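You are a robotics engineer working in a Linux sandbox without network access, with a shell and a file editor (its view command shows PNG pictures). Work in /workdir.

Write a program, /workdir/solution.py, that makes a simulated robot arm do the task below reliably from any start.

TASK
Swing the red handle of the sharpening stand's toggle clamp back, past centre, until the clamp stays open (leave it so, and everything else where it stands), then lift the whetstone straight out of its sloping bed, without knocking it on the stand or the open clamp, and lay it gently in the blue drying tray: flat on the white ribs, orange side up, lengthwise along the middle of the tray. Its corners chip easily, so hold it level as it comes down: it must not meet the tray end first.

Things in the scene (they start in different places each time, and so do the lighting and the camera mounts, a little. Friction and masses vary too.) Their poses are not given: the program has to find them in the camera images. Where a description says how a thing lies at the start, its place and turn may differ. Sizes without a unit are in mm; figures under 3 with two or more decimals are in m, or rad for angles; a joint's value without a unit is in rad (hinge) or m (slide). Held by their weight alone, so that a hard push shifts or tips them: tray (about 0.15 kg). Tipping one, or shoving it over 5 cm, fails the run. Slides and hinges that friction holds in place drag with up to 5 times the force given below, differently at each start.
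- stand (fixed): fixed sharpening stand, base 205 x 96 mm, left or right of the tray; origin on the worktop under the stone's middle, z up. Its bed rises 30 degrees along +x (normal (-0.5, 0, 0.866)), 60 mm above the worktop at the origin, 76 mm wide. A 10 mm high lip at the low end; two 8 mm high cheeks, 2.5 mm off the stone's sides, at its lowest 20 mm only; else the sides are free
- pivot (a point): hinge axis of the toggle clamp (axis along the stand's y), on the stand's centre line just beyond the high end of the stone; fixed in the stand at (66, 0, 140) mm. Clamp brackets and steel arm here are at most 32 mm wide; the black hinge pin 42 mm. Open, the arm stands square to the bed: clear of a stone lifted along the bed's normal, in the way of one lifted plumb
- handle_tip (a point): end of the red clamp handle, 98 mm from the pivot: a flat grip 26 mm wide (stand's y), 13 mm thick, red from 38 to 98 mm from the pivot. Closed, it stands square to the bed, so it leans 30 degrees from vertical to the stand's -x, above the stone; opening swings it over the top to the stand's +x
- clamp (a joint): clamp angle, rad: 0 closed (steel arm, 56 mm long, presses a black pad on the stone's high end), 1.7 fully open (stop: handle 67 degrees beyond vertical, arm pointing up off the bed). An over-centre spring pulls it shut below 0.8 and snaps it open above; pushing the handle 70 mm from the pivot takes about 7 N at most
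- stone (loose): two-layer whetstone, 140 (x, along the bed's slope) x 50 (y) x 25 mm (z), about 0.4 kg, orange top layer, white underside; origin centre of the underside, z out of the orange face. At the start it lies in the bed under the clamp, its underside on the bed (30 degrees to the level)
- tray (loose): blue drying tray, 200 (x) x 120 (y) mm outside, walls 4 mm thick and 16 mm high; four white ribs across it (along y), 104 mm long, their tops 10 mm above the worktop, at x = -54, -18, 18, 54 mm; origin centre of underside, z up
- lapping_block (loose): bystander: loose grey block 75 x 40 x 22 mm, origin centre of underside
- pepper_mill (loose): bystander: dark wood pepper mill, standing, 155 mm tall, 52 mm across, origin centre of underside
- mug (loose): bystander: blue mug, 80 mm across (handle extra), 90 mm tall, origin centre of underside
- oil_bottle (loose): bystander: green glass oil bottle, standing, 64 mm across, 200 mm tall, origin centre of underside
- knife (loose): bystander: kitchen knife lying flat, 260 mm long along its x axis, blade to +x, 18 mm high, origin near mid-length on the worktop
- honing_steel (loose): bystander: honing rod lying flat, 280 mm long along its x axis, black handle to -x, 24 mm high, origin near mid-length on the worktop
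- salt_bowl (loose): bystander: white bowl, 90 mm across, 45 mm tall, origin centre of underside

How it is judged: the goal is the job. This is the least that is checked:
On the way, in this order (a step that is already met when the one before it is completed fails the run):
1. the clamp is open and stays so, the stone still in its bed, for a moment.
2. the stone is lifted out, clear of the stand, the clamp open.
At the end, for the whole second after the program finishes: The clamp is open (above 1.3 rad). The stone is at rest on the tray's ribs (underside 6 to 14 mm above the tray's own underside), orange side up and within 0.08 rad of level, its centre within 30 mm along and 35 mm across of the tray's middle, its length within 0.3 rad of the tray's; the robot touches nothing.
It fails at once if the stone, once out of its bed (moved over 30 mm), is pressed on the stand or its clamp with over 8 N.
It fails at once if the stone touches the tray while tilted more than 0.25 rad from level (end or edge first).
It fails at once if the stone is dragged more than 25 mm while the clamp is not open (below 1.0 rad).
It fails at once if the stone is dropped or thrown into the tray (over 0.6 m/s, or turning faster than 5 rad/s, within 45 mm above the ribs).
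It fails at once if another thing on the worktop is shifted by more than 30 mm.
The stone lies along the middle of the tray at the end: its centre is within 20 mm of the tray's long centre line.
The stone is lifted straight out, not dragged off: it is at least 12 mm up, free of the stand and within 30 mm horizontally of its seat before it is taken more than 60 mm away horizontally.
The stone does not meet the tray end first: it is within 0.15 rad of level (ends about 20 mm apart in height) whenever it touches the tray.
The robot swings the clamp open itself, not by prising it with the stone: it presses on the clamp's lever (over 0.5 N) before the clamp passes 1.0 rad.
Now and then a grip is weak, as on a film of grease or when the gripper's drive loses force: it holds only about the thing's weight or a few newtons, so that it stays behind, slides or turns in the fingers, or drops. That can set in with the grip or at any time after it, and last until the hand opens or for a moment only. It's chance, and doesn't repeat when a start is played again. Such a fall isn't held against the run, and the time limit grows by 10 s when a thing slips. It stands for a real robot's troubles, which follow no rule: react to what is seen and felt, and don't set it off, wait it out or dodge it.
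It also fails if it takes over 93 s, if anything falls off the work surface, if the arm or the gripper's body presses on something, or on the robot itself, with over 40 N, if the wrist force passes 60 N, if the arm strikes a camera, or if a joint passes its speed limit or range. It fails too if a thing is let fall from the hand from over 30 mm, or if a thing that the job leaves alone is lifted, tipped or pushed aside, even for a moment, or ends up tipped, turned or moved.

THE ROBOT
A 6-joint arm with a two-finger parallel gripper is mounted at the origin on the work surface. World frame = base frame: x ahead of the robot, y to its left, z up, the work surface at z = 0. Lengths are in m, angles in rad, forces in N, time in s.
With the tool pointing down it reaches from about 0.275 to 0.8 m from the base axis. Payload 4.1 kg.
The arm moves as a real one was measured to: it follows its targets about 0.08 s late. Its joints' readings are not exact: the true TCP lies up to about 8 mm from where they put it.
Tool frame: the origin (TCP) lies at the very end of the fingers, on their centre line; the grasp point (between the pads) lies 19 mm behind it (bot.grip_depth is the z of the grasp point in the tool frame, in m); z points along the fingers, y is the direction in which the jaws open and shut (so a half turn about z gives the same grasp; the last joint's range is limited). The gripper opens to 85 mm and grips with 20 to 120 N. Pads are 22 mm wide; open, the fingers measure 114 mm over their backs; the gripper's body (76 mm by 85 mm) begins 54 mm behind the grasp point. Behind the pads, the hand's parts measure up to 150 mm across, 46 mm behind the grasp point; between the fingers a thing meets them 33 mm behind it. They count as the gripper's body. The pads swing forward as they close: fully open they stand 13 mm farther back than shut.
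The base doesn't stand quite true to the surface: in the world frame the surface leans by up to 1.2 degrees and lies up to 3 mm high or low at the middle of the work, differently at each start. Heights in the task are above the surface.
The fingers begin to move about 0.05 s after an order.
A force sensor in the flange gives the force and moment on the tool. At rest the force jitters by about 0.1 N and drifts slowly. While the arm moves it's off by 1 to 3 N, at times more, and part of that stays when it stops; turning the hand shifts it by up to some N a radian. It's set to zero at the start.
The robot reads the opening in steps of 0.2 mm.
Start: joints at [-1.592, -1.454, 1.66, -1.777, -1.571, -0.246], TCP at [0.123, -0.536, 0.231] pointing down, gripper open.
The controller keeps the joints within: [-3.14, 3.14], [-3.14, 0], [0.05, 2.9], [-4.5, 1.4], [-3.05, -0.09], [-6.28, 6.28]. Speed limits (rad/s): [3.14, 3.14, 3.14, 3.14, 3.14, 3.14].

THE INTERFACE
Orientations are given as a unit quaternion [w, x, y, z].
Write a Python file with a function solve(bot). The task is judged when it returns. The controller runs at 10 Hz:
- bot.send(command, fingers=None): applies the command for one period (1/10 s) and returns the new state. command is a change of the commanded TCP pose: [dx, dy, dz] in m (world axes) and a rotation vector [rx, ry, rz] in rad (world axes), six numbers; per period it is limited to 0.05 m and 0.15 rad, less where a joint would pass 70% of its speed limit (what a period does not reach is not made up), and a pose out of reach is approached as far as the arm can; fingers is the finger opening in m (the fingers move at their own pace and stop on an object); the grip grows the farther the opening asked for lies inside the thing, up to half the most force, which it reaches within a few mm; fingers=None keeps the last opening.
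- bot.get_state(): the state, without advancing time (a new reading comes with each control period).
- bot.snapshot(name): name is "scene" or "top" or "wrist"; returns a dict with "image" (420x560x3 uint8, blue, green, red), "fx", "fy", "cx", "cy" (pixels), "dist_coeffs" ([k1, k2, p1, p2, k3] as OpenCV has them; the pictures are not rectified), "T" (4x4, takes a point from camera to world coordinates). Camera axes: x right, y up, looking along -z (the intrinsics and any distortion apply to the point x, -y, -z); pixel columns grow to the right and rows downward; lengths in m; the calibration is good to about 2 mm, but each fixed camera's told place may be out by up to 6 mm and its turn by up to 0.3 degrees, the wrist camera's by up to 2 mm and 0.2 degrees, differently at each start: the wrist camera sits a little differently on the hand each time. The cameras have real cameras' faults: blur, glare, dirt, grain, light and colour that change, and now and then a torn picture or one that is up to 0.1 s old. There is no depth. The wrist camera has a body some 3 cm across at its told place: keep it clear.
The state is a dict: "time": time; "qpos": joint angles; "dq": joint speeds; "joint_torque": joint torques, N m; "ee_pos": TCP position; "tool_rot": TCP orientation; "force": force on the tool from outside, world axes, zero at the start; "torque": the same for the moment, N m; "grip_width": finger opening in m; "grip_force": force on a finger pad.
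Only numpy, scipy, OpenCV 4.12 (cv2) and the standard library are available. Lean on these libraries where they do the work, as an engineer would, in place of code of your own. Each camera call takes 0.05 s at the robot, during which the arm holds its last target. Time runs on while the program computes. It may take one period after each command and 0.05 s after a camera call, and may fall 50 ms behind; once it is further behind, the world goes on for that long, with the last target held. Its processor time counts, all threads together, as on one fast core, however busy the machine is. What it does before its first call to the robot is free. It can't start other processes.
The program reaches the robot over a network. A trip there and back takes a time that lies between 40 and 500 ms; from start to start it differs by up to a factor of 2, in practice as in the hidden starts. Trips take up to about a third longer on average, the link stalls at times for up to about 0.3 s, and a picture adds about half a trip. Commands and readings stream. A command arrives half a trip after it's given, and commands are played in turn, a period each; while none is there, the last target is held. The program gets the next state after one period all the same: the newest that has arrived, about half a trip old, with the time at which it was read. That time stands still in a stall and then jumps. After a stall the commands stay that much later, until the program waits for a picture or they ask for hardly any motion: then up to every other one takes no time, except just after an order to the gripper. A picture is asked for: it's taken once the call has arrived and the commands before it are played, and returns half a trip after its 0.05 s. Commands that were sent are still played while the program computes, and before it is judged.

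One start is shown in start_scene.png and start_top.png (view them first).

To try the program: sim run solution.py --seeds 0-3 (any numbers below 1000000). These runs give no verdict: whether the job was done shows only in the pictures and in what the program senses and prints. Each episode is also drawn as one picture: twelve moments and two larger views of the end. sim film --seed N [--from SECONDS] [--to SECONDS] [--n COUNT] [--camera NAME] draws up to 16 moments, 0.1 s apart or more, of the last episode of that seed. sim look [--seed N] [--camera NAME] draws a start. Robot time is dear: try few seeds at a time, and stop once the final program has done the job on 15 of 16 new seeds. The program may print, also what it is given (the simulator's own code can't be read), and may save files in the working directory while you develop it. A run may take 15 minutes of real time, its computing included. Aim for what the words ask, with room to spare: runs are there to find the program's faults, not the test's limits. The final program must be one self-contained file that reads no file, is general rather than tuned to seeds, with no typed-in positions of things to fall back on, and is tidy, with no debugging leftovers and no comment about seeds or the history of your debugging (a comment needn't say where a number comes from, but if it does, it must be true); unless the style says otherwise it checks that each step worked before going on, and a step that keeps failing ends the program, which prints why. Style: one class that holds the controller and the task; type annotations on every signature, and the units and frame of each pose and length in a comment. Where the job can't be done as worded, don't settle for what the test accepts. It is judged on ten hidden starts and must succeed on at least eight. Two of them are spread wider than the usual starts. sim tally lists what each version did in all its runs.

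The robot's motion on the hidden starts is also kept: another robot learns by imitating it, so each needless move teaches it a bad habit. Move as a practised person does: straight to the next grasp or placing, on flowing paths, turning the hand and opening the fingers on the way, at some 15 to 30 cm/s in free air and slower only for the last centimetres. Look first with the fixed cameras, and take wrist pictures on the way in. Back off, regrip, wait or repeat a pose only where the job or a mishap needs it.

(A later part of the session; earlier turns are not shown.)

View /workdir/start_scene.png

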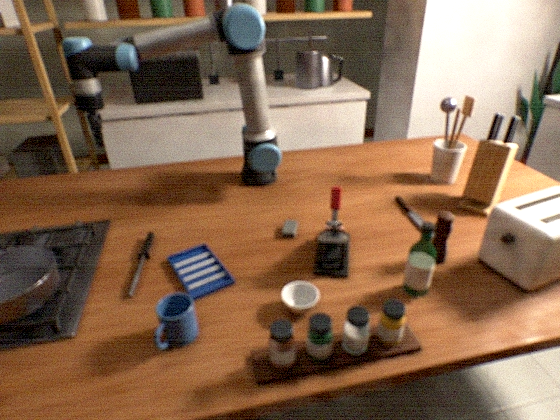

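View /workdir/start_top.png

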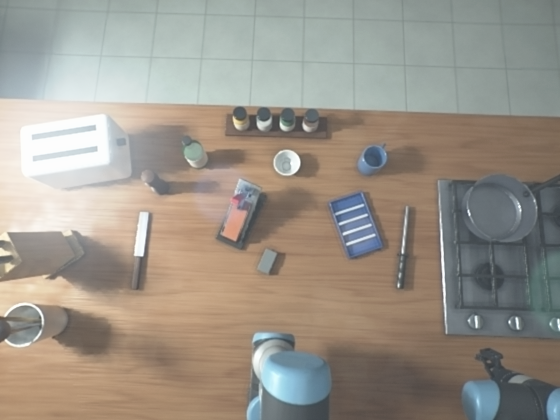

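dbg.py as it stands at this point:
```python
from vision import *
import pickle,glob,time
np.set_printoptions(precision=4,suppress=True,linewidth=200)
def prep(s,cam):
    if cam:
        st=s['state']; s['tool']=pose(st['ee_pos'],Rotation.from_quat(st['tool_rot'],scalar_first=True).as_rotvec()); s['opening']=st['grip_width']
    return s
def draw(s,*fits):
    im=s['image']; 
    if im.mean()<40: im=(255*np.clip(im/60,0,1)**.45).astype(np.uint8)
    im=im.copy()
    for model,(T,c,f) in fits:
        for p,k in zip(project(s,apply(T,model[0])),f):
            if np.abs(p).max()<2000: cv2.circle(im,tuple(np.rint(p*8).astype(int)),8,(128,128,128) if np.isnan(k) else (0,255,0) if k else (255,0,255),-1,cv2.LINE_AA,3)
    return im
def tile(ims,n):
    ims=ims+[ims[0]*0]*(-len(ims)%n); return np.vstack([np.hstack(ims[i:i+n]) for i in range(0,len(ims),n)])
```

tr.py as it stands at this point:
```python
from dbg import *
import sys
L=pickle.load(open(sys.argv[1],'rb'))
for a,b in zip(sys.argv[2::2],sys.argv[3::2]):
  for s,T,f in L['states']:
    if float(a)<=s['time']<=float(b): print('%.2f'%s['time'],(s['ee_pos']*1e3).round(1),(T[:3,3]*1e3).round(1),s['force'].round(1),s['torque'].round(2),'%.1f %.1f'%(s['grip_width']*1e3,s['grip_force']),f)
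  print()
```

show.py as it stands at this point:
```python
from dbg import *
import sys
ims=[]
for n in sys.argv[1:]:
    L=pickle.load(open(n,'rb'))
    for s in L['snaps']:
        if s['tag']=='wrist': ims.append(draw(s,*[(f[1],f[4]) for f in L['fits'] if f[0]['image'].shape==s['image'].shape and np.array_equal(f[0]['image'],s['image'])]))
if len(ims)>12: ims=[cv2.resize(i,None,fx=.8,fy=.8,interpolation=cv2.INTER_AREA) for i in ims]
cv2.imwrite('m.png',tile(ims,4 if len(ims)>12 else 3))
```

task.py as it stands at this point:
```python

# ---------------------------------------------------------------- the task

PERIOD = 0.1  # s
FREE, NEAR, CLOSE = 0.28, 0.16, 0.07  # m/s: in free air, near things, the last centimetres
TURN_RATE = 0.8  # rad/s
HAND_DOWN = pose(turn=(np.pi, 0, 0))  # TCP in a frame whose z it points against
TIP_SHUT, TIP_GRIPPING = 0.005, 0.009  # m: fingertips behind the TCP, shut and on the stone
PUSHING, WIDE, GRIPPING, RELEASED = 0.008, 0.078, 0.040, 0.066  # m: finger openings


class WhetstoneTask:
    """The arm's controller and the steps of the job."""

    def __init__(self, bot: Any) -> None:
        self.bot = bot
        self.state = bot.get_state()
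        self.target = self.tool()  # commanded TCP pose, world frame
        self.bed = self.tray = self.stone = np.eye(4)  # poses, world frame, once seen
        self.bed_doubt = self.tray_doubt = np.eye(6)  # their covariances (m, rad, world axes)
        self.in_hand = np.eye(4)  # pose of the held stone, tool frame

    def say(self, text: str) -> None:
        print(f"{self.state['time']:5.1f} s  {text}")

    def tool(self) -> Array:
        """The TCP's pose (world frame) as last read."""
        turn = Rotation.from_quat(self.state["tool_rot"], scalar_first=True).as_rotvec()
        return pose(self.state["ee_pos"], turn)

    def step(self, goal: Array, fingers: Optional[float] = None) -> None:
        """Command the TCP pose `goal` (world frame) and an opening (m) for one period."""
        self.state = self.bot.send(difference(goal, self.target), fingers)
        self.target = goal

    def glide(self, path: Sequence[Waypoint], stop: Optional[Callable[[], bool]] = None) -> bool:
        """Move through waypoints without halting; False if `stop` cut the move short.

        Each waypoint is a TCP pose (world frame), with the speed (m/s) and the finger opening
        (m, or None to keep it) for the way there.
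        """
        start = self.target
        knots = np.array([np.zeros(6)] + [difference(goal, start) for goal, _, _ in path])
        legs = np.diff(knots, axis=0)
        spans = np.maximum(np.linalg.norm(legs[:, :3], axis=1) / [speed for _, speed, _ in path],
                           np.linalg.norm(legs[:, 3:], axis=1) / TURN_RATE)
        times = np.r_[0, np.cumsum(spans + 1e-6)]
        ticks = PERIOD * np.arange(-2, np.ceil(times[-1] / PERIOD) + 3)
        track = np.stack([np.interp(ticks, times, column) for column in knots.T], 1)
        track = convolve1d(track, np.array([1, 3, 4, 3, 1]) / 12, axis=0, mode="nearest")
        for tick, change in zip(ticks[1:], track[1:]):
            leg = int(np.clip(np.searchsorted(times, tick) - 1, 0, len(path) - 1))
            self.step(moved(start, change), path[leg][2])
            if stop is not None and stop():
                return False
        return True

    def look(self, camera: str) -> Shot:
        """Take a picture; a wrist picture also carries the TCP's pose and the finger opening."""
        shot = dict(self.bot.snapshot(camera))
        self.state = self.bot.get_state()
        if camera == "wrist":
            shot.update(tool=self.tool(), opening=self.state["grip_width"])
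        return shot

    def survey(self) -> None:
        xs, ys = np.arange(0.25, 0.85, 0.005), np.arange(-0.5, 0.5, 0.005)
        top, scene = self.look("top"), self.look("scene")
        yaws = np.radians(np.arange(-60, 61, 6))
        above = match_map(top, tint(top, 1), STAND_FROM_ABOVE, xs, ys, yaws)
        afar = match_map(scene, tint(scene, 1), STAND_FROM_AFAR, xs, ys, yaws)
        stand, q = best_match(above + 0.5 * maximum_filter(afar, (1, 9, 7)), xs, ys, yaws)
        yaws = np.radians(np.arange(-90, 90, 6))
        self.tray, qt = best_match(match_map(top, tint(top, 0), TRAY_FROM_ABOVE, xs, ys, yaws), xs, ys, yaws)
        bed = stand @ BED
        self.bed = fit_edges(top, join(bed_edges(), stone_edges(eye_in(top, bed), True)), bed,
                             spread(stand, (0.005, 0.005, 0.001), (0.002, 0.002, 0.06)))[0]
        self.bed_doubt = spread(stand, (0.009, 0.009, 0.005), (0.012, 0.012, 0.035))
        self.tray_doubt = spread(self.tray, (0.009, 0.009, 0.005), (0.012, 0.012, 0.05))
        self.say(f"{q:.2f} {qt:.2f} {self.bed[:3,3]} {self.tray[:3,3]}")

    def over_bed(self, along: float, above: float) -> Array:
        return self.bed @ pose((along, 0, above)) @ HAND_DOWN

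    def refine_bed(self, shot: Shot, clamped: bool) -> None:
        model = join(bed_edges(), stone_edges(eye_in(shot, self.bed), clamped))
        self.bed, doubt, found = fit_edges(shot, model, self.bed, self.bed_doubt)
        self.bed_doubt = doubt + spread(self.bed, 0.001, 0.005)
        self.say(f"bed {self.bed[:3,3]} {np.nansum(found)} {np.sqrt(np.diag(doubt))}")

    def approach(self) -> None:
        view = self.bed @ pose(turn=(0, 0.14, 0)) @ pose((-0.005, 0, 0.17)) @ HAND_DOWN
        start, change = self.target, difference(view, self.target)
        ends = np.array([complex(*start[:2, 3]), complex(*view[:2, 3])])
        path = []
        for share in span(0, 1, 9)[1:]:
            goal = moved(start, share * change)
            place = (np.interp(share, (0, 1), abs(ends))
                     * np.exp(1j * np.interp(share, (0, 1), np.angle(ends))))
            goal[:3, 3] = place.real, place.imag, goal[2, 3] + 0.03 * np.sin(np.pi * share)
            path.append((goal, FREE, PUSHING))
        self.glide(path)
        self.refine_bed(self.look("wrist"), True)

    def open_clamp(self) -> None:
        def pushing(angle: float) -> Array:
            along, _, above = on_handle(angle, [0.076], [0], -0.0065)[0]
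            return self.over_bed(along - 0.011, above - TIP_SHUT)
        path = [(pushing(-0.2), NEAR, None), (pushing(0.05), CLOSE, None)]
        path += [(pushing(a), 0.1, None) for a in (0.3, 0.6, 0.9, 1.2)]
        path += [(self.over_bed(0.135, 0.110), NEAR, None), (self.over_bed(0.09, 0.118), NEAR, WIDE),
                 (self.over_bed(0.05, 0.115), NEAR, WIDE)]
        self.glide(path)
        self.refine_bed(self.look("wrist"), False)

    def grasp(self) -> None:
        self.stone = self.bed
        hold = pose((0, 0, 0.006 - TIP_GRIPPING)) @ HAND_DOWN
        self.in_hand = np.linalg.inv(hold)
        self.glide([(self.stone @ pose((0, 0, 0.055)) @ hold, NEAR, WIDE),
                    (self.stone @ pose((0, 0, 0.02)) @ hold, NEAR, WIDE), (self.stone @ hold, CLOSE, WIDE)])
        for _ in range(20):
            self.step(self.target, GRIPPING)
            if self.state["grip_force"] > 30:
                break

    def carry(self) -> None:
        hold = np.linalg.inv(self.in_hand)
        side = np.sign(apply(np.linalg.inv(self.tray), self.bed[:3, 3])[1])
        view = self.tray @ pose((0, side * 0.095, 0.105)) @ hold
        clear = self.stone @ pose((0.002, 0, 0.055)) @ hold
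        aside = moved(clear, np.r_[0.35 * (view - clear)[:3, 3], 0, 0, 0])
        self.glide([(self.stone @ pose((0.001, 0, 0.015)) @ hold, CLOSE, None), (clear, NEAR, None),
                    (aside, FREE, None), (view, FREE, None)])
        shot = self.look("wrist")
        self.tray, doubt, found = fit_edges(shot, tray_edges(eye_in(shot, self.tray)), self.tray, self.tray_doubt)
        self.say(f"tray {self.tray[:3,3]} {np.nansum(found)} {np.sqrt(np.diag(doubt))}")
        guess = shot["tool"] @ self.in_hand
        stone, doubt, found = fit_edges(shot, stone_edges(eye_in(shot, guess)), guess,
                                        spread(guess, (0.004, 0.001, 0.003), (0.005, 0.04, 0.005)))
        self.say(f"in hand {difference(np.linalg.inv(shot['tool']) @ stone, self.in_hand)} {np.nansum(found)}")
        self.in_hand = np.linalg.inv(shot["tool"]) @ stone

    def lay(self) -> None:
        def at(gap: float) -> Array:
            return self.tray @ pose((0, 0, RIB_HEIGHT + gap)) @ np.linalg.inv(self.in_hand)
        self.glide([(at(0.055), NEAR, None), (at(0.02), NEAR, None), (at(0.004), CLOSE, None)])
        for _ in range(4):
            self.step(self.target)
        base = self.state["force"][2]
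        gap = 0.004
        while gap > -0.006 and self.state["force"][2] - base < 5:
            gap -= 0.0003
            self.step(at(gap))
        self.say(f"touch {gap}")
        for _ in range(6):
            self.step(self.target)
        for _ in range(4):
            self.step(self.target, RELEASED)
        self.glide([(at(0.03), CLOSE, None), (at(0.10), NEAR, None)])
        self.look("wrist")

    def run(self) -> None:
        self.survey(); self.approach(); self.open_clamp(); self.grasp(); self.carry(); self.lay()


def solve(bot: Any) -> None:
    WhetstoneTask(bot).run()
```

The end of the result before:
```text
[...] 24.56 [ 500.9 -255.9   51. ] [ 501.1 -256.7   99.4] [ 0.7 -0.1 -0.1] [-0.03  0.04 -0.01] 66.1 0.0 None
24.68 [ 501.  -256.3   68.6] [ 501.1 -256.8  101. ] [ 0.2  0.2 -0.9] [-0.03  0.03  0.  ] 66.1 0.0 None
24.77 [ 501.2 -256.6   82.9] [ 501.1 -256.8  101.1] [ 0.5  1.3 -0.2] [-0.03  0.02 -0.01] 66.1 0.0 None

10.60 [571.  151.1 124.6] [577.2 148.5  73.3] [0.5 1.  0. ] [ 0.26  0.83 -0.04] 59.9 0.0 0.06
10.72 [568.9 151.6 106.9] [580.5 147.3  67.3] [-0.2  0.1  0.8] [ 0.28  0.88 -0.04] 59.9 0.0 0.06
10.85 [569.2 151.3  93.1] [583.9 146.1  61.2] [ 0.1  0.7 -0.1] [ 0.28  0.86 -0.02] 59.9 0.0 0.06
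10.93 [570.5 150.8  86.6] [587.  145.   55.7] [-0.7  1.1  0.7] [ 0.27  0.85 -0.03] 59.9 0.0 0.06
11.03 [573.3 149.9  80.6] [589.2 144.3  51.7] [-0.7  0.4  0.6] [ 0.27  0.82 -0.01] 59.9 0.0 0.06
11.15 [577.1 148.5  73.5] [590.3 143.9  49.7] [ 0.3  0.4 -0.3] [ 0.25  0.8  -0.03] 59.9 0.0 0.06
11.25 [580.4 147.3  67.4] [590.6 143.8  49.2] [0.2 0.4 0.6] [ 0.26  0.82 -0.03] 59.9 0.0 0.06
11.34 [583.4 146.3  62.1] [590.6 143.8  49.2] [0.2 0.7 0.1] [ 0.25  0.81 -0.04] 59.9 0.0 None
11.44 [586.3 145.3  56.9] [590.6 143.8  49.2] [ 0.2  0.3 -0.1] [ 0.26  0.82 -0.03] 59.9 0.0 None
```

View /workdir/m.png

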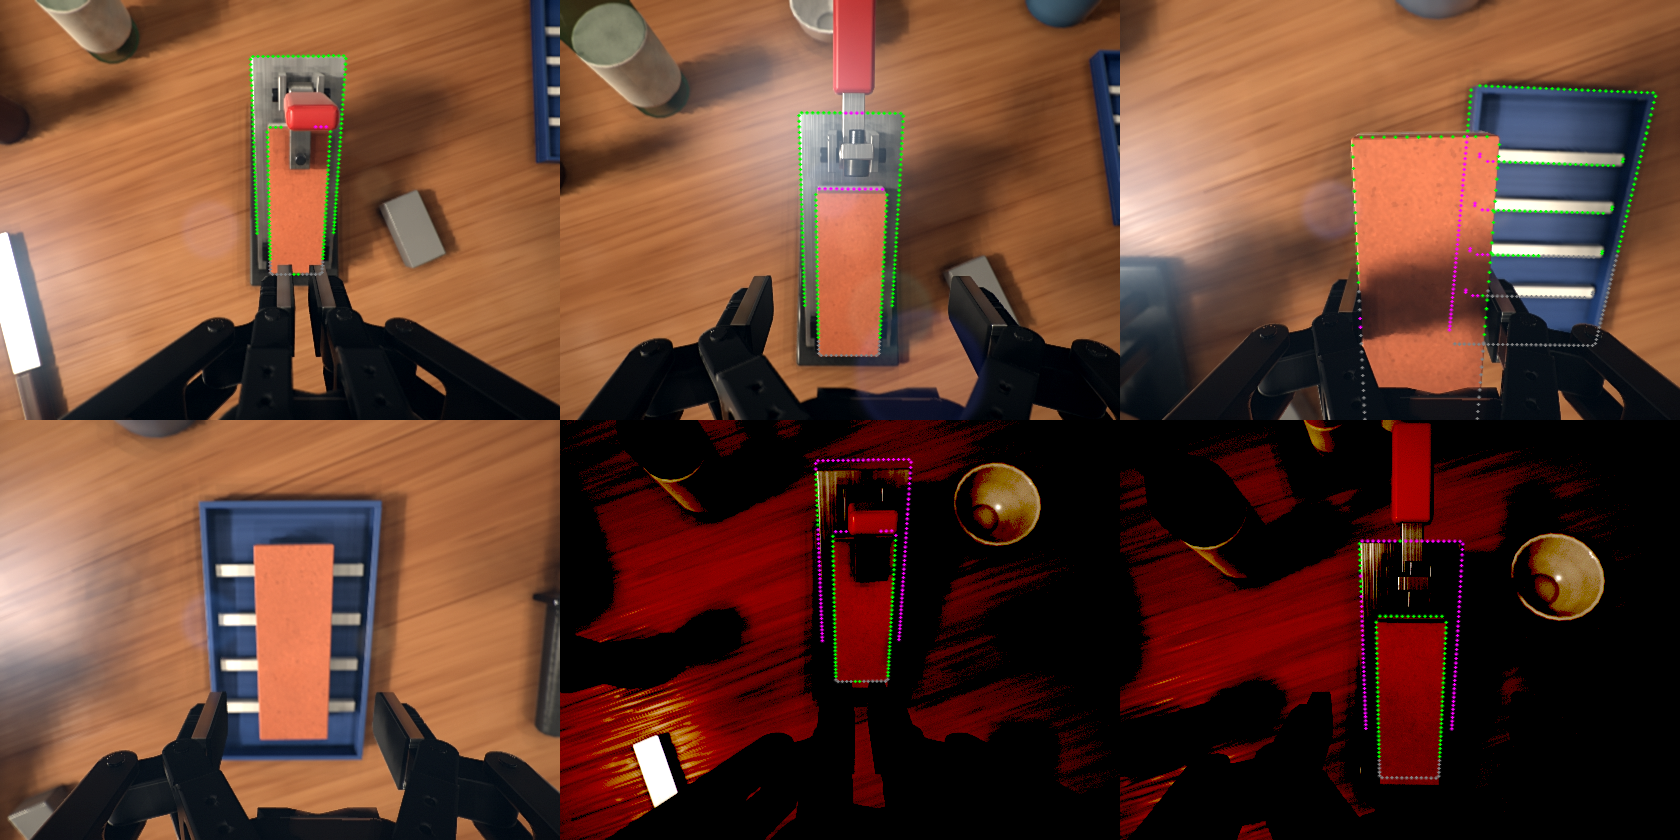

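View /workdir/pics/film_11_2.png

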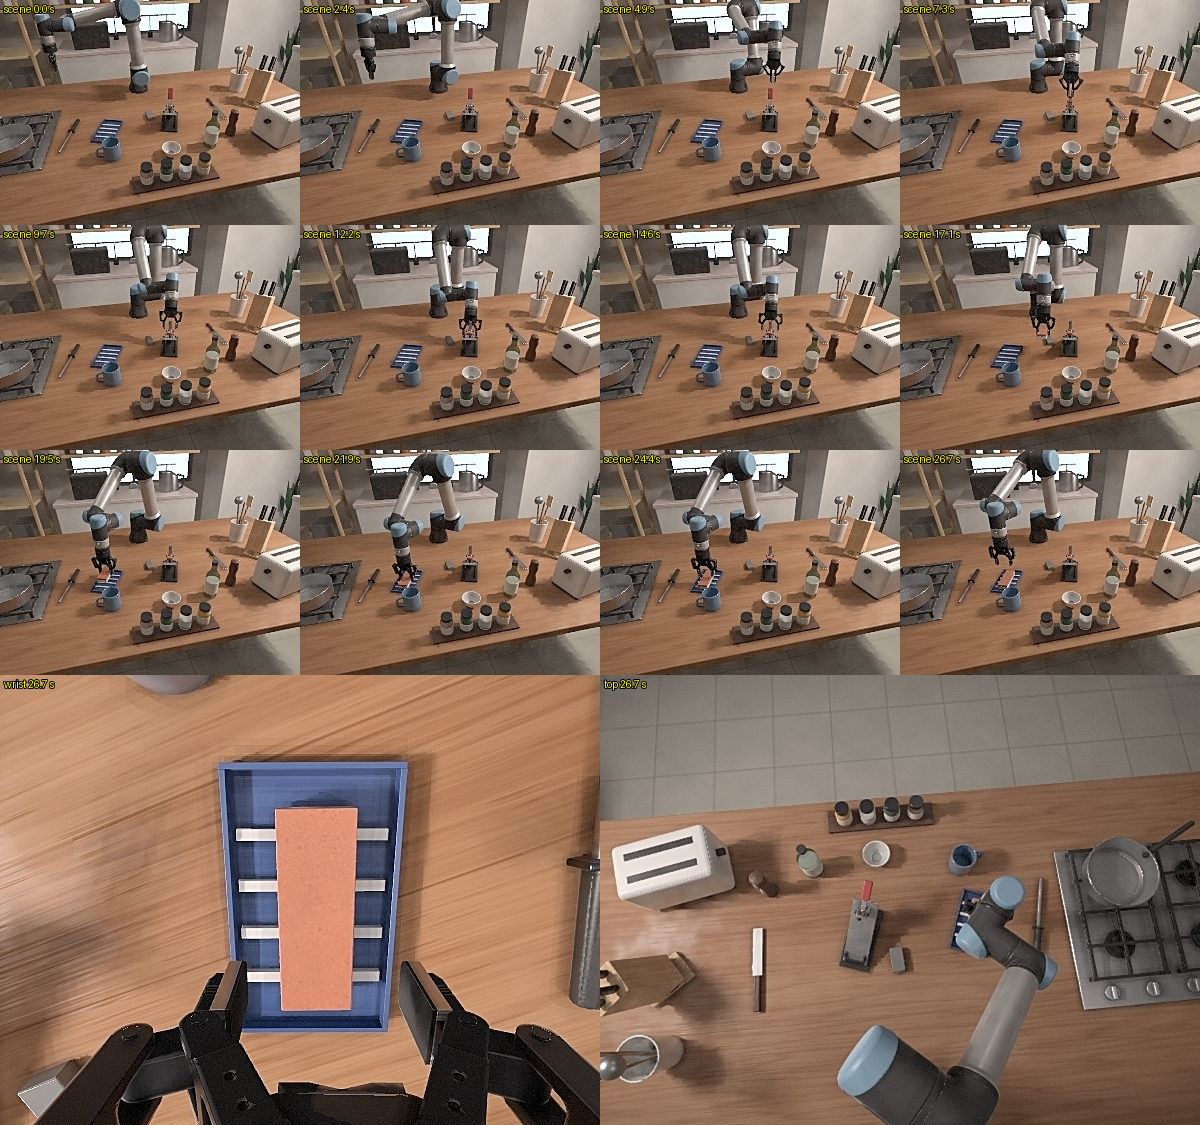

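```bash
cd /workdir; sed -i 's/^TIP_SHUT, TIP_GRIPPING = 0.005, 0.009/TIP_SHUT, TIP_GRIPPING = 0.0, 0.0035/; s/0.006 - TIP_GRIPPING/0.009 - TIP_GRIPPING/; s/side \* 0.095, 0.105/side * 0.125 - 0.009, 0.105/' task.py
cat > x_soft.py <<'E'
class Task(WhetstoneTask):
    def lay(self):
        at=lambda gap: self.tray @ pose((0, 0, RIB_HEIGHT + gap)) @ np.linalg.inv(self.in_hand)
        self.glide([(at(0.055), NEAR, None), (at(0.02), NEAR, None), (at(0.004), CLOSE, None)])
        w=self.state['grip_width']
        for d in(.004,.003,.002,.001,.0005,0,-.0003):
            for _ in range(8): self.step(self.target,w-d)
            print(d,self.state['grip_width'],self.state['grip_force'],self.state['force'])
            if self.state['grip_force']<17: break
        g=.004
        while g>-.006 and self.state['force'][2]<33:
            g-=.0002;self.step(at(g));print('%.1f'%(g*1e3),'%.1f'%(1e3*(self.state['ee_pos']-at(0)[:3,3])[2]),self.state['force'].round(1),round(self.state['grip_force'],1)) if self.state['force'][2]>-1 else 0
        for _ in range(5): self.step(self.target,RELEASED)
        self.glide([(at(0.03), CLOSE, None), (at(0.10), NEAR, None)])
        self.look("wrist")
E
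cat vision.py task.py harness.py x_soft.py > dev.py; sim run dev.py --seeds 3,4
```

```text
seed 3: ran (27.49 s, 0.34 s of it while the program computed)
  peaks (forces smoothed over 0.04 s; joint_speed as a share of its limit): {'wrist_N': 43.83, 'joint_speed': 0.34}
  printed:
      0.7 s  1.35 0.97 [ 0.5405 -0.233   0.06  ] [0.545 0.155 0.   ]
      3.7 s  bed [ 0.5353 -0.2305  0.0507] 166.0 [0.0006 0.0001 0.0014 0.0063 0.0088 0.0031]
      7.1 s  bed [ 0.5351 -0.2314  0.0512] 154.0 [0.0005 0.0001 0.0011 0.0054 0.0079 0.0026]
     11.6 s  tray [ 0.5344  0.1528 -0.0049] 144.0 [0.0001 0.0005 0.0008 0.0065 0.0056 0.0027]
     11.6 s  in hand [-0.0008  0.001   0.002   0.0005  0.0085  0.0022] 45.0
    0.004 0.048620000000000003 62.53442198038101 [-1.3188  0.1384 -4.0052]
    0.003 0.048620000000000003 62.53513891249895 [-1.227   0.0581 -4.0749]
    0.002 0.048620000000000003 62.53427468240261 [-1.1504  0.1209 -4.392 ]
    0.001 0.048620000000000003 62.53431536257267 [-1.0573  0.1734 -4.0263]
    0.0005 0.048620000000000003 62.534909807145596 [-1.3539  0.1999 -4.1836]
    0 0.048841 52.82726548612118 [-1.2232  0.2954 -3.9154]
    -0.0003 0.049062 41.34662247262895 [-1.0999  0.1261 -4.3728]
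    -2.2 -1.5 [-1.9  0.1 -0.7] 41.7
    -2.4 -1.6 [-2.8  0.1  2. ] 42.0
    -2.6 -1.7 [-3.6 -0.3  4.4] 42.2
    -2.8 -1.7 [-3.7 -0.5  6.4] 42.4
    -3.0 -1.8 [-4.7 -0.8  9.4] 42.6
    -3.2 -1.8 [-5.4 -0.6 11.2] 42.8
    -3.4 -1.8 [-6.  -0.5 14.1] 43.1
    -3.6 -1.9 [-6.7 -0.7 16.5] 43.3
    -3.8 -1.9 [-7.4 -1.1 18.7] 43.6
    -4.0 -2.0 [-8.1 -1.  21.3] 43.8
    -4.2 -2.0 [-8.8 -0.9 23.6] 44.0
    -4.4 -2.0 [-9.1 -1.2 25.6] 44.2
    -4.6 -2.1 [-10.   -1.3  28.8] 44.5
    -4.8 -2.1 [-10.4  -1.1  30.1] 44.7
    -5.0 -2.2 [-11.3  -1.3  33.5] 45.0
    data/r_215887403.pkl
seed 4: ran (28.47 s, 0.61 s of it while the program computed)
  peaks (forces smoothed over 0.04 s; joint_speed as a share of its limit): {'wrist_N': 43.79, 'joint_speed': 0.39}
  printed:
      1.0 s  1.39 0.95 [0.5799 0.0898 0.06  ] [ 0.55 -0.32  0.  ]
      5.7 s  bed [0.5803 0.0862 0.0549] 176.0 [0.0005 0.0002 0.0012 0.0062 0.0079 0.003 ]
      9.3 s  bed [0.58   0.0857 0.0554] 159.0 [0.0005 0.0002 0.0011 0.005  0.0073 0.0024]
     14.2 s  tray [ 0.5521 -0.3207 -0.001 ] 159.0 [0.0002 0.0004 0.0008 0.0056 0.0052 0.0024]
     14.2 s  in hand [-0.0015  0.      0.0027  0.      0.0015  0.001 ] 46.0
    0.004 0.048620000000000003 62.570138052105904 [ 2.3191 -1.1176 -4.0378]
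    0.003 0.048620000000000003 62.569948956370354 [ 2.2811 -1.2034 -4.0435]
    0.002 0.048620000000000003 62.57029239088297 [ 2.4212 -1.1732 -4.2573]
    0.001 0.048620000000000003 62.569821663200855 [ 2.3182 -1.2912 -4.3401]
    0.0005 0.048620000000000003 53.64229738712311 [ 2.2478 -1.0387 -4.0471]
    0 0.048841 47.21103608608246 [ 2.3793 -1.1115 -4.1537]
    -0.0003 0.049062 36.93063497543335 [ 2.3701 -1.1636 -4.0674]
    1.8 2.7 [ 1.8 -0.   0.6] 37.4
    1.6 2.6 [1.6 0.  1.4] 37.5
    1.4 2.6 [1.5 0.4 3.3] 37.7
    1.2 2.5 [1.  0.7 5.6] 37.9
    1.0 2.5 [0.9 1.1 7.5] 38.0
    0.8 2.5 [0.8 1.3 9. ] 38.2
    0.6 2.4 [ 0.2  1.6 10.9] 38.3
    0.4 2.4 [ 0.1  1.7 13.2] 38.5
    0.2 2.3 [-0.5  2.  15. ] 38.7
    -0.0 2.3 [-0.7  2.3 16.7] 38.8
    -0.2 2.2 [-0.9  2.5 18.2] 39.0
    -0.4 2.2 [-1.4  2.5 19.7] 39.1
    -0.6 2.2 [-1.7  2.8 21.5] 39.3
    -0.8 2.1 [-1.9  3.3 23.8] 39.5
    -1.0 2.1 [-2.3  3.8 25.3] 39.6
    -1.2 2.1 [-2.7  3.8 27. ] 39.8
    -1.4 2.0 [-3.   4.  29.1] 40.0
    -1.6 2.0 [-3.5  4.7 31.2] 40.2
    -1.8 1.9 [-3.2  4.5 32.9] 40.4
    -2.0 1.9 [-3.9  5.1 34.8] 40.5
    data/r_215894883.pkl
seed 3 drawn, picture: /workdir/pics/film_13_3.png
seed 4 drawn, picture: /workdir/pics/film_13_4.png
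2 run
```

```bash
cd /workdir; cat > t5.py <<'E'
from dbg import *
eul=lambda T:Rotation.from_matrix(T[:3,:3]).as_euler('xyz').round(3)
for n in('215725828','215887403','215894883'):
    L=pickle.load(open(f'data/r_{n}.pkl','rb'));F=L['fits'];tr=F[-2][4][0];s=prep(L['snaps'][-1],1)
    print('side',tr[:3,3],eul(tr))
    r=fit_edges(s,tray_edges(eye_in(s,tr)),tr,spread(tr,.005,.02));print('top ',r[0][:3,3],eul(r[0]))
    g=r[0]@pose((0,0,.01));q=fit_edges(s,stone_edges(eye_in(s,g)),g,spread(tr,.005,.02));print('stone',q[0][:3,3],eul(q[0]))
    ih=np.linalg.inv(F[-1][0]['tool'])@F[-1][4][0]
    for st,T,f in L['states']:
        if st['time']>F[-1][0]['tool'].size and st['ee_pos'][2]<.03 and st['grip_force']>20 and st['force'][2]>1:
            t=pose(st['ee_pos'],Rotation.from_quat(st['tool_rot'],scalar_first=True).as_rotvec())@ih;print('contact stone',t[:3,3],eul(t),st['force'],st['torque'],'inhand',ih[:3,3]);break
E
python3 t5.py; python3 tr.py data/r_215894883.pkl 10.5 12.3 22.6 25
```

```text
side [ 0.4973 -0.2539 -0.0074] [ 0.015  0.011 -0.347]
top  [ 0.4962 -0.2528 -0.0082] [ 0.02   0.015 -0.348]
stone [ 0.4979 -0.2557  0.0007] [ 0.02   0.011 -0.341]
contact stone [ 0.4972 -0.254   0.0008] [ 0.015  0.011 -0.347] [-0.6271  1.9122  1.3275] [ 0.2757  0.528  -0.044 ] inhand [-0.0034  0.0003 -0.0015]
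side [ 0.5344  0.1528 -0.0049] [-0.001 -0.003 -0.262]
top  [ 0.5367  0.1516 -0.0052] [ 0.011 -0.007 -0.262]
stone [0.5365 0.1529 0.0041] [ 0.01  -0.01  -0.261]
contact stone [0.5344 0.1528 0.0035] [-0.001 -0.003 -0.262] [-2.7883  0.0511  2.0179] [0.005  0.2002 0.0131] inhand [-0.0008  0.001   0.0075]
side [ 0.5521 -0.3207 -0.001 ] [ 0.006  0.019 -0.249]
top  [ 0.5506 -0.3196 -0.0016] [ 0.002  0.021 -0.248]
stone [ 0.5544 -0.3231  0.0073] [ 0.003  0.019 -0.247]
contact stone [ 0.5523 -0.3207  0.0116] [ 0.006  0.019 -0.249] [1.646  0.0206 1.3903] [ 0.0801  0.2365 -0.0018] inhand [-0.0015  0.      0.0082]
10.51 [557.6  94.1 109.3] [576.5  87.   62. ] [ 0.7 -0.6 -0.2] [0.23 0.74 0.  ] 78.0 0.0 0.078
10.63 [561.7  92.4  92.5] [577.3  86.7  60.5] [ 0.7 -1.3 -0.4] [0.23 0.76 0.01] 78.0 0.0 0.078
10.79 [569.1  89.6  75.8] [577.5  86.6  60.2] [ 1.9 -1.1  0. ] [0.23 0.72 0.01] 78.0 0.0 0.078
10.87 [572.   88.6  70.2] [577.5  86.6  60.2] [ 1.2 -0.3  0.7] [0.23 0.72 0.01] 78.0 0.0 0.04
10.96 [574.6  87.6  65.3] [577.5  86.6  60.2] [ 2.3 -0.5  0.6] [0.23 0.71 0.01] 78.0 0.0 0.04
11.09 [576.7  86.9  61.5] [577.5  86.6  60.2] [ 2.  -0.7  0.8] [0.22 0.71 0.01] 78.0 0.0 0.04
11.17 [577.2  86.7  60.5] [577.5  86.6  60.2] [ 1.5 -0.7  0.9] [0.23 0.71 0.  ] 78.0 0.0 0.04
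11.28 [577.5  86.6  60.2] [577.5  86.6  60.2] [ 1.4 -0.5  0.9] [0.23 0.71 0.01] 71.2 0.0 0.04
11.38 [577.5  86.6  60.2] [577.5  86.6  60.2] [ 1.3 -0.3  0.9] [0.22 0.72 0.01] 58.1 0.0 0.04
11.49 [577.7  86.8  60.7] [577.5  86.6  60.2] [-2.8  1.9  7.3] [0.37 1.   0.01] 48.8 62.8 0.04
11.59 [577.7  86.8  60.7] [577.3  86.7  60.7] [-3.7  2.2  8. ] [0.37 1.03 0.02] 48.8 62.8 None
11.70 [577.7  86.8  60.7] [576.3  87.1  62.8] [-3.7  2.4  7.7] [0.37 1.03 0.02] 48.8 62.8 None
11.78 [577.7  86.8  60.7] [574.1  87.9  67.6] [-3.6  2.1  7.7] [0.37 1.03 0.01] 48.8 62.8 None
11.87 [577.7  86.8  60.7] [570.2  89.3  75.7] [-3.4  2.2  7.9] [0.37 1.04 0.02] 48.8 62.8 None
11.97 [577.5  86.9  60.7] [565.1  90.4  86.4] [0.1 1.  2.4] [0.36 0.96 0.05] 48.8 62.1 None
12.06 [577.1  86.8  61. ] [560.2  87.5  97.2] [ 4.9 -1.6 -3.3] [ 0.12  0.33 -0.02] 48.8 62.5 None
12.17 [575.9  87.1  63.2] [557.7  76.4 104.9] [ 4.9 -1.4 -3.5] [ 0.16  0.5  -0.  ] 48.8 62.5 None
12.23 [574.4  87.6  66. ] [558.2  56.  108.5] [ 4.4 -1.  -5.1] [ 0.21  0.69 -0.  ] 48.8 62.5 None

22.62 [ 553.9 -321.2   19.8] [ 554.  -321.2   18.9] [ 1.8 -0.   0.6] [0.05 0.16 0.  ] 49.1 37.4 None
22.69 [ 553.9 -321.2   19.8] [ 554.  -321.2   18.7] [1.6 0.  1.4] [ 0.08  0.24 -0.  ] 49.1 37.5 None
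22.79 [ 554.  -321.3   19.7] [ 554.  -321.2   18.5] [1.5 0.4 3.3] [ 0.12  0.32 -0.01] 49.1 37.7 None
22.93 [ 554.1 -321.3   19.7] [ 554.  -321.2   18.3] [1.  0.7 5.6] [ 0.18  0.44 -0.01] 49.1 37.9 None
23.03 [ 554.1 -321.4   19.6] [ 553.9 -321.2   18.1] [0.9 1.1 7.5] [ 0.22  0.53 -0.01] 49.1 38.0 None
23.11 [ 554.2 -321.4   19.6] [ 553.9 -321.2   17.9] [0.8 1.3 9. ] [ 0.25  0.6  -0.02] 49.1 38.2 None
23.21 [ 554.2 -321.5   19.6] [ 553.9 -321.2   17.7] [ 0.2  1.6 10.9] [ 0.29  0.7  -0.02] 49.1 38.3 None
23.33 [ 554.3 -321.6   19.5] [ 553.9 -321.2   17.5] [ 0.1  1.7 13.2] [ 0.34  0.81 -0.03] 49.1 38.5 None
23.43 [ 554.4 -321.6   19.5] [ 553.9 -321.2   17.3] [-0.5  2.  15. ] [ 0.39  0.91 -0.03] 49.1 38.7 None
23.52 [ 554.4 -321.7   19.4] [ 553.9 -321.2   17.1] [-0.7  2.3 16.7] [ 0.43  0.99 -0.05] 49.1 38.8 None
23.63 [ 554.5 -321.8   19.4] [ 553.9 -321.2   16.9] [-0.9  2.5 18.2] [ 0.48  1.08 -0.04] 49.1 39.0 None
23.71 [ 554.6 -321.8   19.3] [ 553.9 -321.2   16.7] [-1.4  2.5 19.7] [ 0.52  1.15 -0.03] 49.1 39.1 None
23.81 [ 554.6 -321.9   19.3] [ 553.9 -321.2   16.5] [-1.7  2.8 21.5] [ 0.56  1.24 -0.04] 49.1 39.3 None
23.93 [ 554.7 -321.9   19.3] [ 553.9 -321.2   16.3] [-1.9  3.3 23.8] [ 0.62  1.35 -0.05] 49.1 39.5 None
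24.01 [ 554.8 -322.    19.2] [ 553.9 -321.2   16.1] [-2.3  3.8 25.3] [ 0.67  1.42 -0.06] 49.1 39.6 None
24.09 [ 554.8 -322.    19.2] [ 553.9 -321.2   15.9] [-2.7  3.8 27. ] [ 0.7   1.5  -0.05] 49.1 39.8 None
24.22 [ 554.9 -322.1   19.1] [ 553.9 -321.2   15.7] [-3.   4.  29.1] [ 0.77  1.6  -0.05] 49.1 40.0 None
24.33 [ 555.  -322.2   19.1] [ 553.9 -321.2   15.5] [-3.5  4.7 31.2] [ 0.83  1.72 -0.05] 49.1 40.2 None
24.43 [ 555.  -322.2   19.1] [ 553.9 -321.2   15.3] [-3.2  4.5 32.9] [ 0.89  1.8  -0.05] 49.1 40.4 None
24.52 [ 555.1 -322.3   19. ] [ 553.9 -321.2   15.1] [-3.9  5.1 34.8] [ 0.95  1.89 -0.05] 49.1 40.5 None
24.63 [ 555.2 -322.4   19. ] [ 553.9 -321.2   15.1] [-4.3  5.2 36.5] [ 1.01  1.98 -0.04] 49.1 40.7 0.066
24.71 [ 555.2 -322.4   19. ] [ 553.9 -321.2   15.1] [-4.5  5.8 38.2] [ 1.05  2.04 -0.04] 49.1 40.8 0.066
24.82 [ 555.3 -322.5   18.9] [ 553.9 -321.2   15.1] [-4.4  5.8 40.4] [ 1.13  2.14 -0.05] 49.1 41.0 0.066
24.93 [ 555.4 -322.5   18.9] [ 553.9 -321.2   15.1] [-5.1  6.1 42.1] [ 1.19  2.25 -0.04] 49.1 41.2 0.066
```

```bash
cd /workdir; python3 tr.py data/r_215894883.pkl 12.3 22.7 | cut -c1-120 | awk 'NR<40||NR%4==0'; python3 show.py data/r_215894883.pkl data/r_215887403.pkl; sim film --seed 4 --from 11.5 --to 22.6 --n 12 --camera wrist; sim tally
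```

View /workdir/m.png

```text
12.32 [571.6  88.6  71.6] [560.6  29.8 109.4] [ 1.9 -0.2 -4.4] [0.43 1.26 0.03] 48.8 62.5 None
12.50 [562.9  89.1  90. ] [563.5   2.  109.5] [ 1.6 -0.8 -4.4] [0.46 1.26 0.04] 48.8 62.5 None
12.60 [559.1  83.   99.6] [566.5 -25.9 109.6] [ 1.7  1.1 -4.3] [0.51 1.27 0.06] 48.8 62.5 None
12.69 [557.9  69.8 105.4] [569.4 -53.7 109.8] [ 2.2  1.3 -3.6] [0.55 1.28 0.07] 48.8 62.5 None
12.79 [559.   47.9 108.2] [572.3 -81.6 109.9] [ 2.3  0.5 -3.5] [0.51 1.27 0.05] 48.8 62.5 None
12.90 [561.6  19.2 108.7] [ 575.3 -109.4  110. ] [ 1.9 -0.5 -3.4] [0.45 1.27 0.02] 48.8 62.6 None
12.99 [564.2  -6.3 108.7] [ 578.2 -137.3  110.2] [ 2.5 -0.2 -4.4] [0.43 1.22 0.01] 48.8 62.5 None
13.07 [566.7 -29.5 108.7] [ 581.  -164.2  110.3] [ 2.3  0.5 -4.7] [0.41 1.16 0.01] 48.8 62.5 None
13.20 [570.6 -64.4 108.9] [ 583.4 -186.9  110.4] [ 2.8  1.  -4.9] [0.34 0.92 0.02] 48.8 62.5 None
13.30 [573.6 -92.3 109.2] [ 585.  -201.8  110.5] [ 2.   0.9 -3.4] [0.25 0.73 0.02] 48.8 62.5 None
13.38 [ 576.1 -115.5  109.4] [ 585.7 -208.3  110.5] [ 1.2  1.4 -4.4] [0.2  0.58 0.01] 48.8 62.5 None
13.47 [ 578.8 -140.9  109.6] [ 585.8 -209.7  110.5] [ 2.8 -0.5 -3.7] [0.11 0.41 0.01] 48.8 62.5 None
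14.32 [ 585.6 -209.5  110. ] [ 585.5 -210.9  110.1] [ 2.7 -0.6 -4.5] [-0.03 -0.04  0.01] 48.6 62.6 None
14.43 [ 585.6 -209.5  110. ] [ 584.2 -215.8  108.4] [ 2.6 -0.6 -4.2] [-0.03 -0.05  0.02] 48.6 62.6 None
14.52 [ 585.6 -209.5  110. ] [ 581.5 -225.5  105.1] [ 2.6 -0.5 -4.2] [-0.03 -0.05  0.02] 48.6 62.6 None
14.61 [ 585.6 -209.5  110. ] [ 577.8 -239.   100.5] [ 2.9 -0.4 -4.2] [-0.03 -0.05  0.02] 48.6 62.6 None
14.68 [ 585.5 -209.8  109.9] [ 573.7 -253.6   95.5] [ 2.8 -0.  -4.5] [ 0.   -0.06  0.02] 48.6 62.6 None
14.74 [ 585.4 -210.4  109.7] [ 569.7 -268.3   90.5] [ 2.4 -0.9 -4.7] [-0.07 -0.03  0.02] 48.6 62.6 None
14.91 [ 584.3 -214.4  108.4] [ 565.6 -282.9   85.4] [ 3.3  0.5 -4.8] [ 0.16 -0.1   0.02] 48.6 62.6 None
15.01 [ 582.  -222.8  105.5] [ 561.7 -297.1   80.1] [ 3.  0. -4.] [ 0.12 -0.09  0.02] 48.6 62.6 None
15.11 [ 578.6 -235.1  101.3] [ 558.3 -309.3   73.2] [ 2.5  0.3 -4.7] [ 0.02 -0.07  0.02] 48.6 62.6 None
15.22 [ 574.4 -250.6   96. ] [ 555.9 -317.3   63.4] [ 2.8 -0.4 -4.9] [-0.04 -0.06  0.01] 48.6 62.6 None
15.32 [ 569.9 -266.4   90.5] [ 554.7 -320.8   51.2] [ 3.6 -0.7 -4.9] [-0.04 -0.07  0.02] 48.6 62.6 None
15.43 [ 565.6 -282.3   85.1] [ 554.3 -321.5   39.3] [ 2.8 -0.7 -4. ] [-0.06 -0.09  0.01] 48.6 62.6 None
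15.52 [ 562.3 -294.1   80.6] [ 554.2 -321.4   30.2] [ 2.5 -1.5 -4.4] [-0.14 -0.07  0.02] 48.6 62.6 None
15.61 [ 559.1 -305.6   74.6] [ 554.1 -321.3   24.7] [ 2.6 -1.  -3.6] [-0.2  -0.05  0.01] 48.8 62.6 None
15.72 [ 556.3 -315.4   64.8] [ 554.  -321.3   22. ] [ 2.4 -2.4 -3.4] [-0.25 -0.04  0.02] 48.8 62.6 None
15.81 [ 554.9 -319.6   54.2] [ 554.  -321.3   21.2] [ 1.8 -1.5 -3.9] [-0.2  -0.05  0.02] 48.6 62.6 None
15.93 [ 554.1 -321.2   39.5] [ 554.  -321.3   21.1] [ 3.  -0.7 -4.9] [-0.08 -0.07  0.02] 48.6 62.6 None
15.98 [ 553.9 -321.2   34.6] [ 554.  -321.3   21.1] [ 2.3 -1.4 -5.1] [-0.09 -0.11  0.02] 48.6 62.6 0.04462000000000001
16.11 [ 553.8 -321.1   25.8] [ 554.  -321.3   21.1] [ 2.8 -1.  -5.1] [-0.09 -0.12  0.02] 48.6 62.6 0.04462000000000001
16.23 [ 553.7 -321.    21.8] [ 554.  -321.3   21.1] [ 1.7 -1.  -4.6] [-0.07 -0.09  0.02] 48.6 62.6 0.04462000000000001
16.33 [ 553.7 -321.    20.8] [ 554.  -321.3   21.1] [ 2.3 -1.4 -4.5] [-0.08 -0.07  0.02] 48.6 62.6 0.04462000000000001
16.43 [ 553.7 -321.    20.7] [ 554.  -321.3   21.1] [ 2.  -1.4 -4.2] [-0.09 -0.08  0.03] 48.6 62.6 0.04462000000000001
16.51 [ 553.7 -321.    20.7] [ 554.  -321.3   21.1] [ 2.1 -1.2 -4.2] [-0.09 -0.09  0.03] 48.6 62.6 0.04462000000000001
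16.63 [ 553.8 -321.1   20.7] [ 554.  -321.3   21.1] [ 2.3 -1.1 -4.2] [-0.08 -0.08  0.02] 48.6 62.6 0.04462000000000001
16.71 [ 553.8 -321.1   20.7] [ 554.  -321.3   21.1] [ 2.3 -1.1 -4. ] [-0.08 -0.09  0.02] 48.6 62.6 0.04462000000000001
16.76 [ 553.7 -321.    20.7] [ 554.  -321.3   21.1] [ 2.4 -1.3 -4.3] [-0.08 -0.08  0.02] 48.6 62.6 0.04562
16.85 [ 553.8 -321.1   20.7] [ 554.  -321.3   21.1] [ 2.3 -1.5 -4.2] [-0.08 -0.09  0.03] 48.6 62.6 0.04562
17.03 [ 553.7 -321.    20.7] [ 554.  -321.3   21.1] [ 2.3 -1.4 -4.1] [-0.08 -0.09  0.03] 48.6 62.6 0.04562
17.43 [ 553.8 -321.1   20.7] [ 554.  -321.3   21.1] [ 2.1 -1.2 -4.3] [-0.09 -0.09  0.01] 48.6 62.6 0.04562
17.82 [ 553.7 -321.    20.7] [ 554.  -321.3   21.1] [ 2.3 -1.1 -4. ] [-0.08 -0.09  0.02] 48.6 62.6 0.04662
18.19 [ 553.8 -321.1   20.7] [ 554.  -321.3   21.1] [ 2.3 -1.1 -4.2] [-0.09 -0.09  0.03] 48.6 62.6 0.04662
18.62 [ 553.8 -321.1   20.7] [ 554.  -321.3   21.1] [ 2.4 -1.3 -4.4] [-0.08 -0.09  0.02] 48.6 62.6 0.04762
19.02 [ 553.7 -321.    20.7] [ 554.  -321.3   21.1] [ 2.2 -1.  -4.2] [-0.08 -0.08  0.02] 48.6 62.6 0.04762
19.43 [ 553.7 -321.    20.7] [ 554.  -321.3   21.1] [ 2.7 -1.3 -4.3] [-0.08 -0.08  0.03] 48.6 53.6 0.04812
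19.78 [ 553.8 -321.1   20.7] [ 554.  -321.3   21.1] [ 2.3 -1.1 -4.1] [-0.08 -0.09  0.02] 48.6 53.6 0.04812
20.22 [ 553.7 -321.    20.7] [ 554.  -321.3   21.1] [ 2.4 -1.1 -4.2] [-0.08 -0.09  0.03] 48.6 53.6 0.048620000000000003
20.62 [ 553.7 -321.    20.7] [ 554.  -321.3   21.1] [ 2.5 -1.1 -4.2] [-0.08 -0.09  0.02] 48.8 47.2 0.048620000000000003
21.02 [ 553.8 -321.1   20.7] [ 554.  -321.3   21.1] [ 2.6 -1.2 -4.3] [-0.07 -0.08  0.02] 48.8 47.2 0.048920000000000005
21.43 [ 553.8 -321.1   20.7] [ 554.  -321.3   21.1] [ 2.2 -1.3 -4.1] [-0.07 -0.09  0.02] 49.1 36.9 0.048920000000000005
21.82 [ 553.8 -321.1   20.7] [ 554.  -321.3   20.5] [ 2.5 -1.2 -4.2] [-0.08 -0.08  0.01] 49.1 36.9 None
22.23 [ 553.7 -321.    20.3] [ 554.  -321.2   19.7] [ 2.6 -0.9 -4. ] [-0.08 -0.09  0.02] 49.1 36.9 None
22.62 [ 553.9 -321.2   19.8] [ 554.  -321.2   18.9] [ 1.8 -0.   0.6] [0.05 0.16 0.  ] 49.1 37.4 None
picture: /workdir/pics/part_2_4.png
version 1, probe.py: 2 runs, on seeds 0-1; peak wrist force 0 N, highest fall 0 mm, largest shift of a thing to be left alone 0 mm
version 2, probe.py: 2 runs, on seeds 1-2; peak wrist force 3 N, highest fall 0 mm, largest shift of a thing to be left alone 0 mm
version 3, probe.py: 5 runs, on seeds 5,8,13,21-22; peak wrist force 4 N, highest fall 0 mm, largest shift of a thing to be left alone 0 mm
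version 4, dev.py: 2 runs, on seeds 2,21; peak wrist force 62 N, highest fall 0 mm, largest shift of a thing to be left alone 0 mm
version 5, dev.py: 2 runs, on seeds 3-4; peak wrist force 44 N, highest fall 0 mm, largest shift of a thing to be left alone 0 mm
The program as it stands hasn't run.
```

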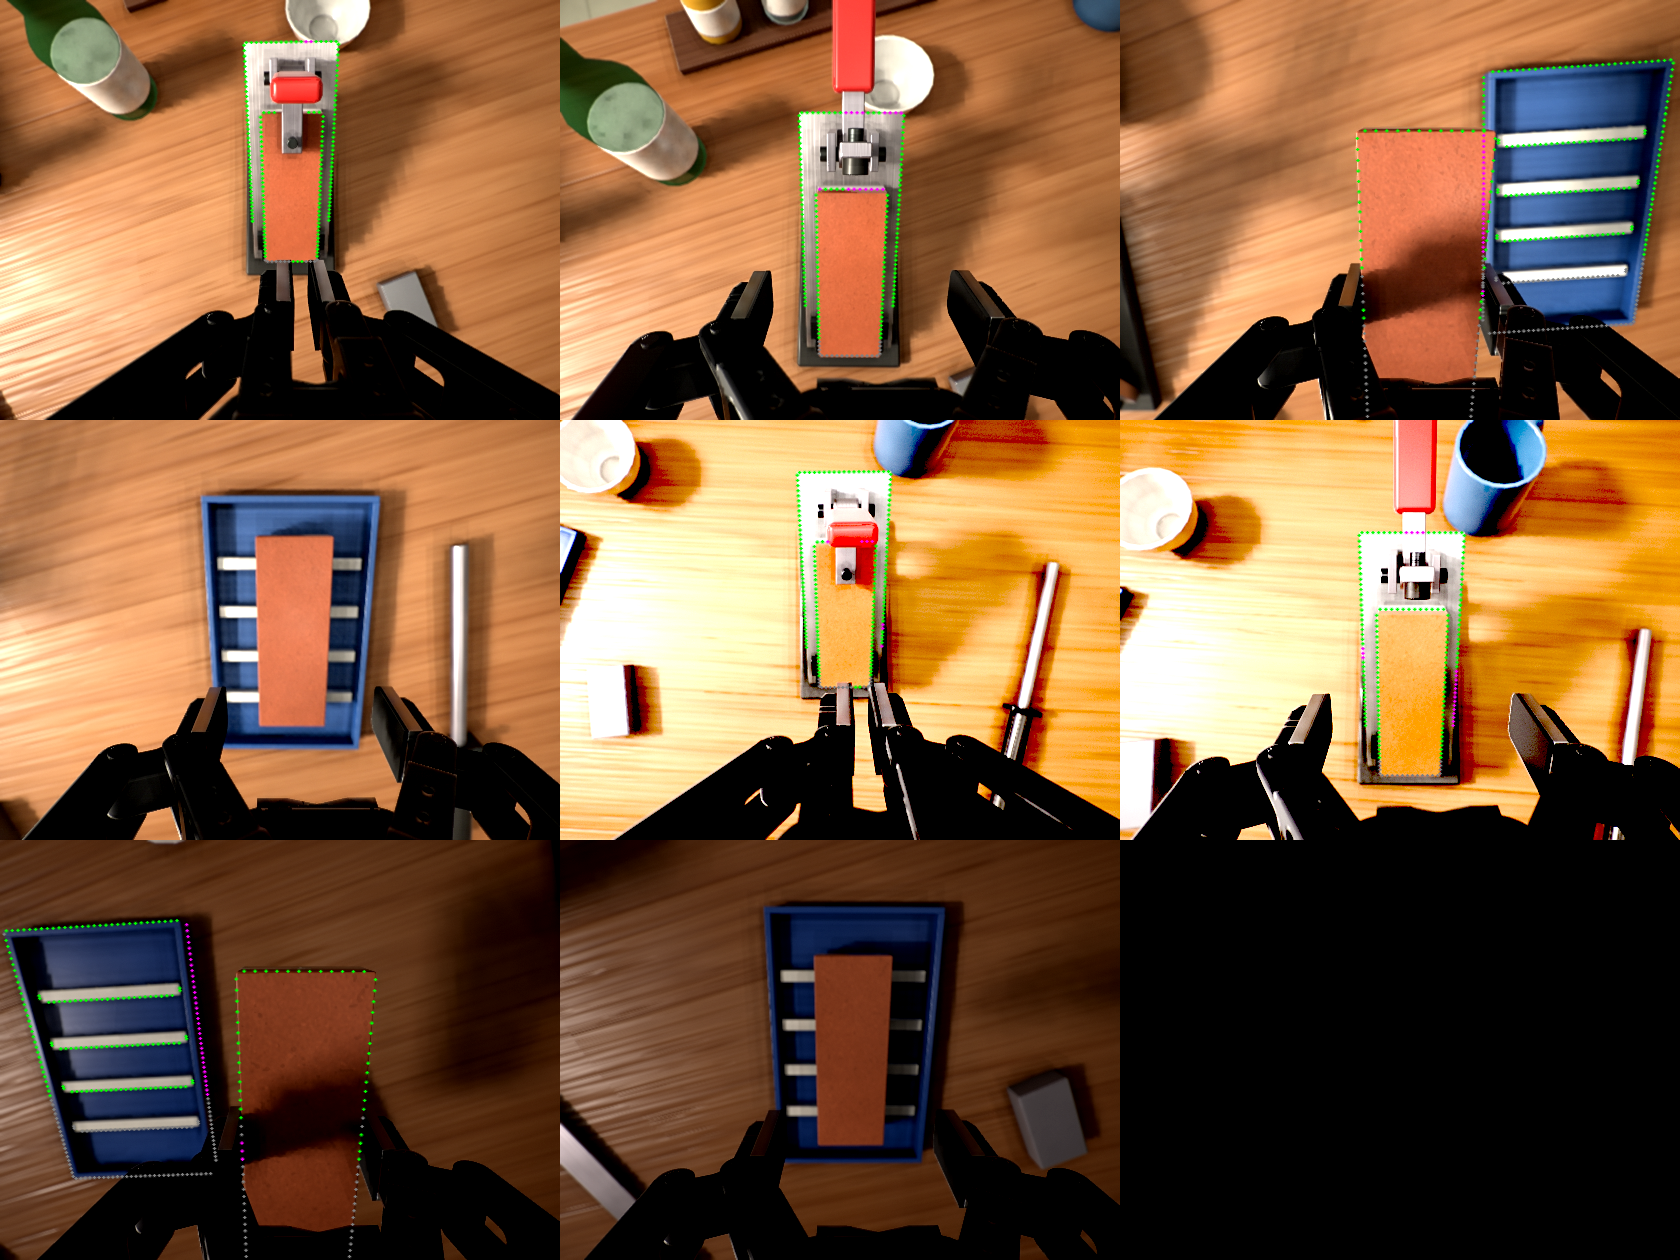

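View /workdir/pics/part_2_4.png

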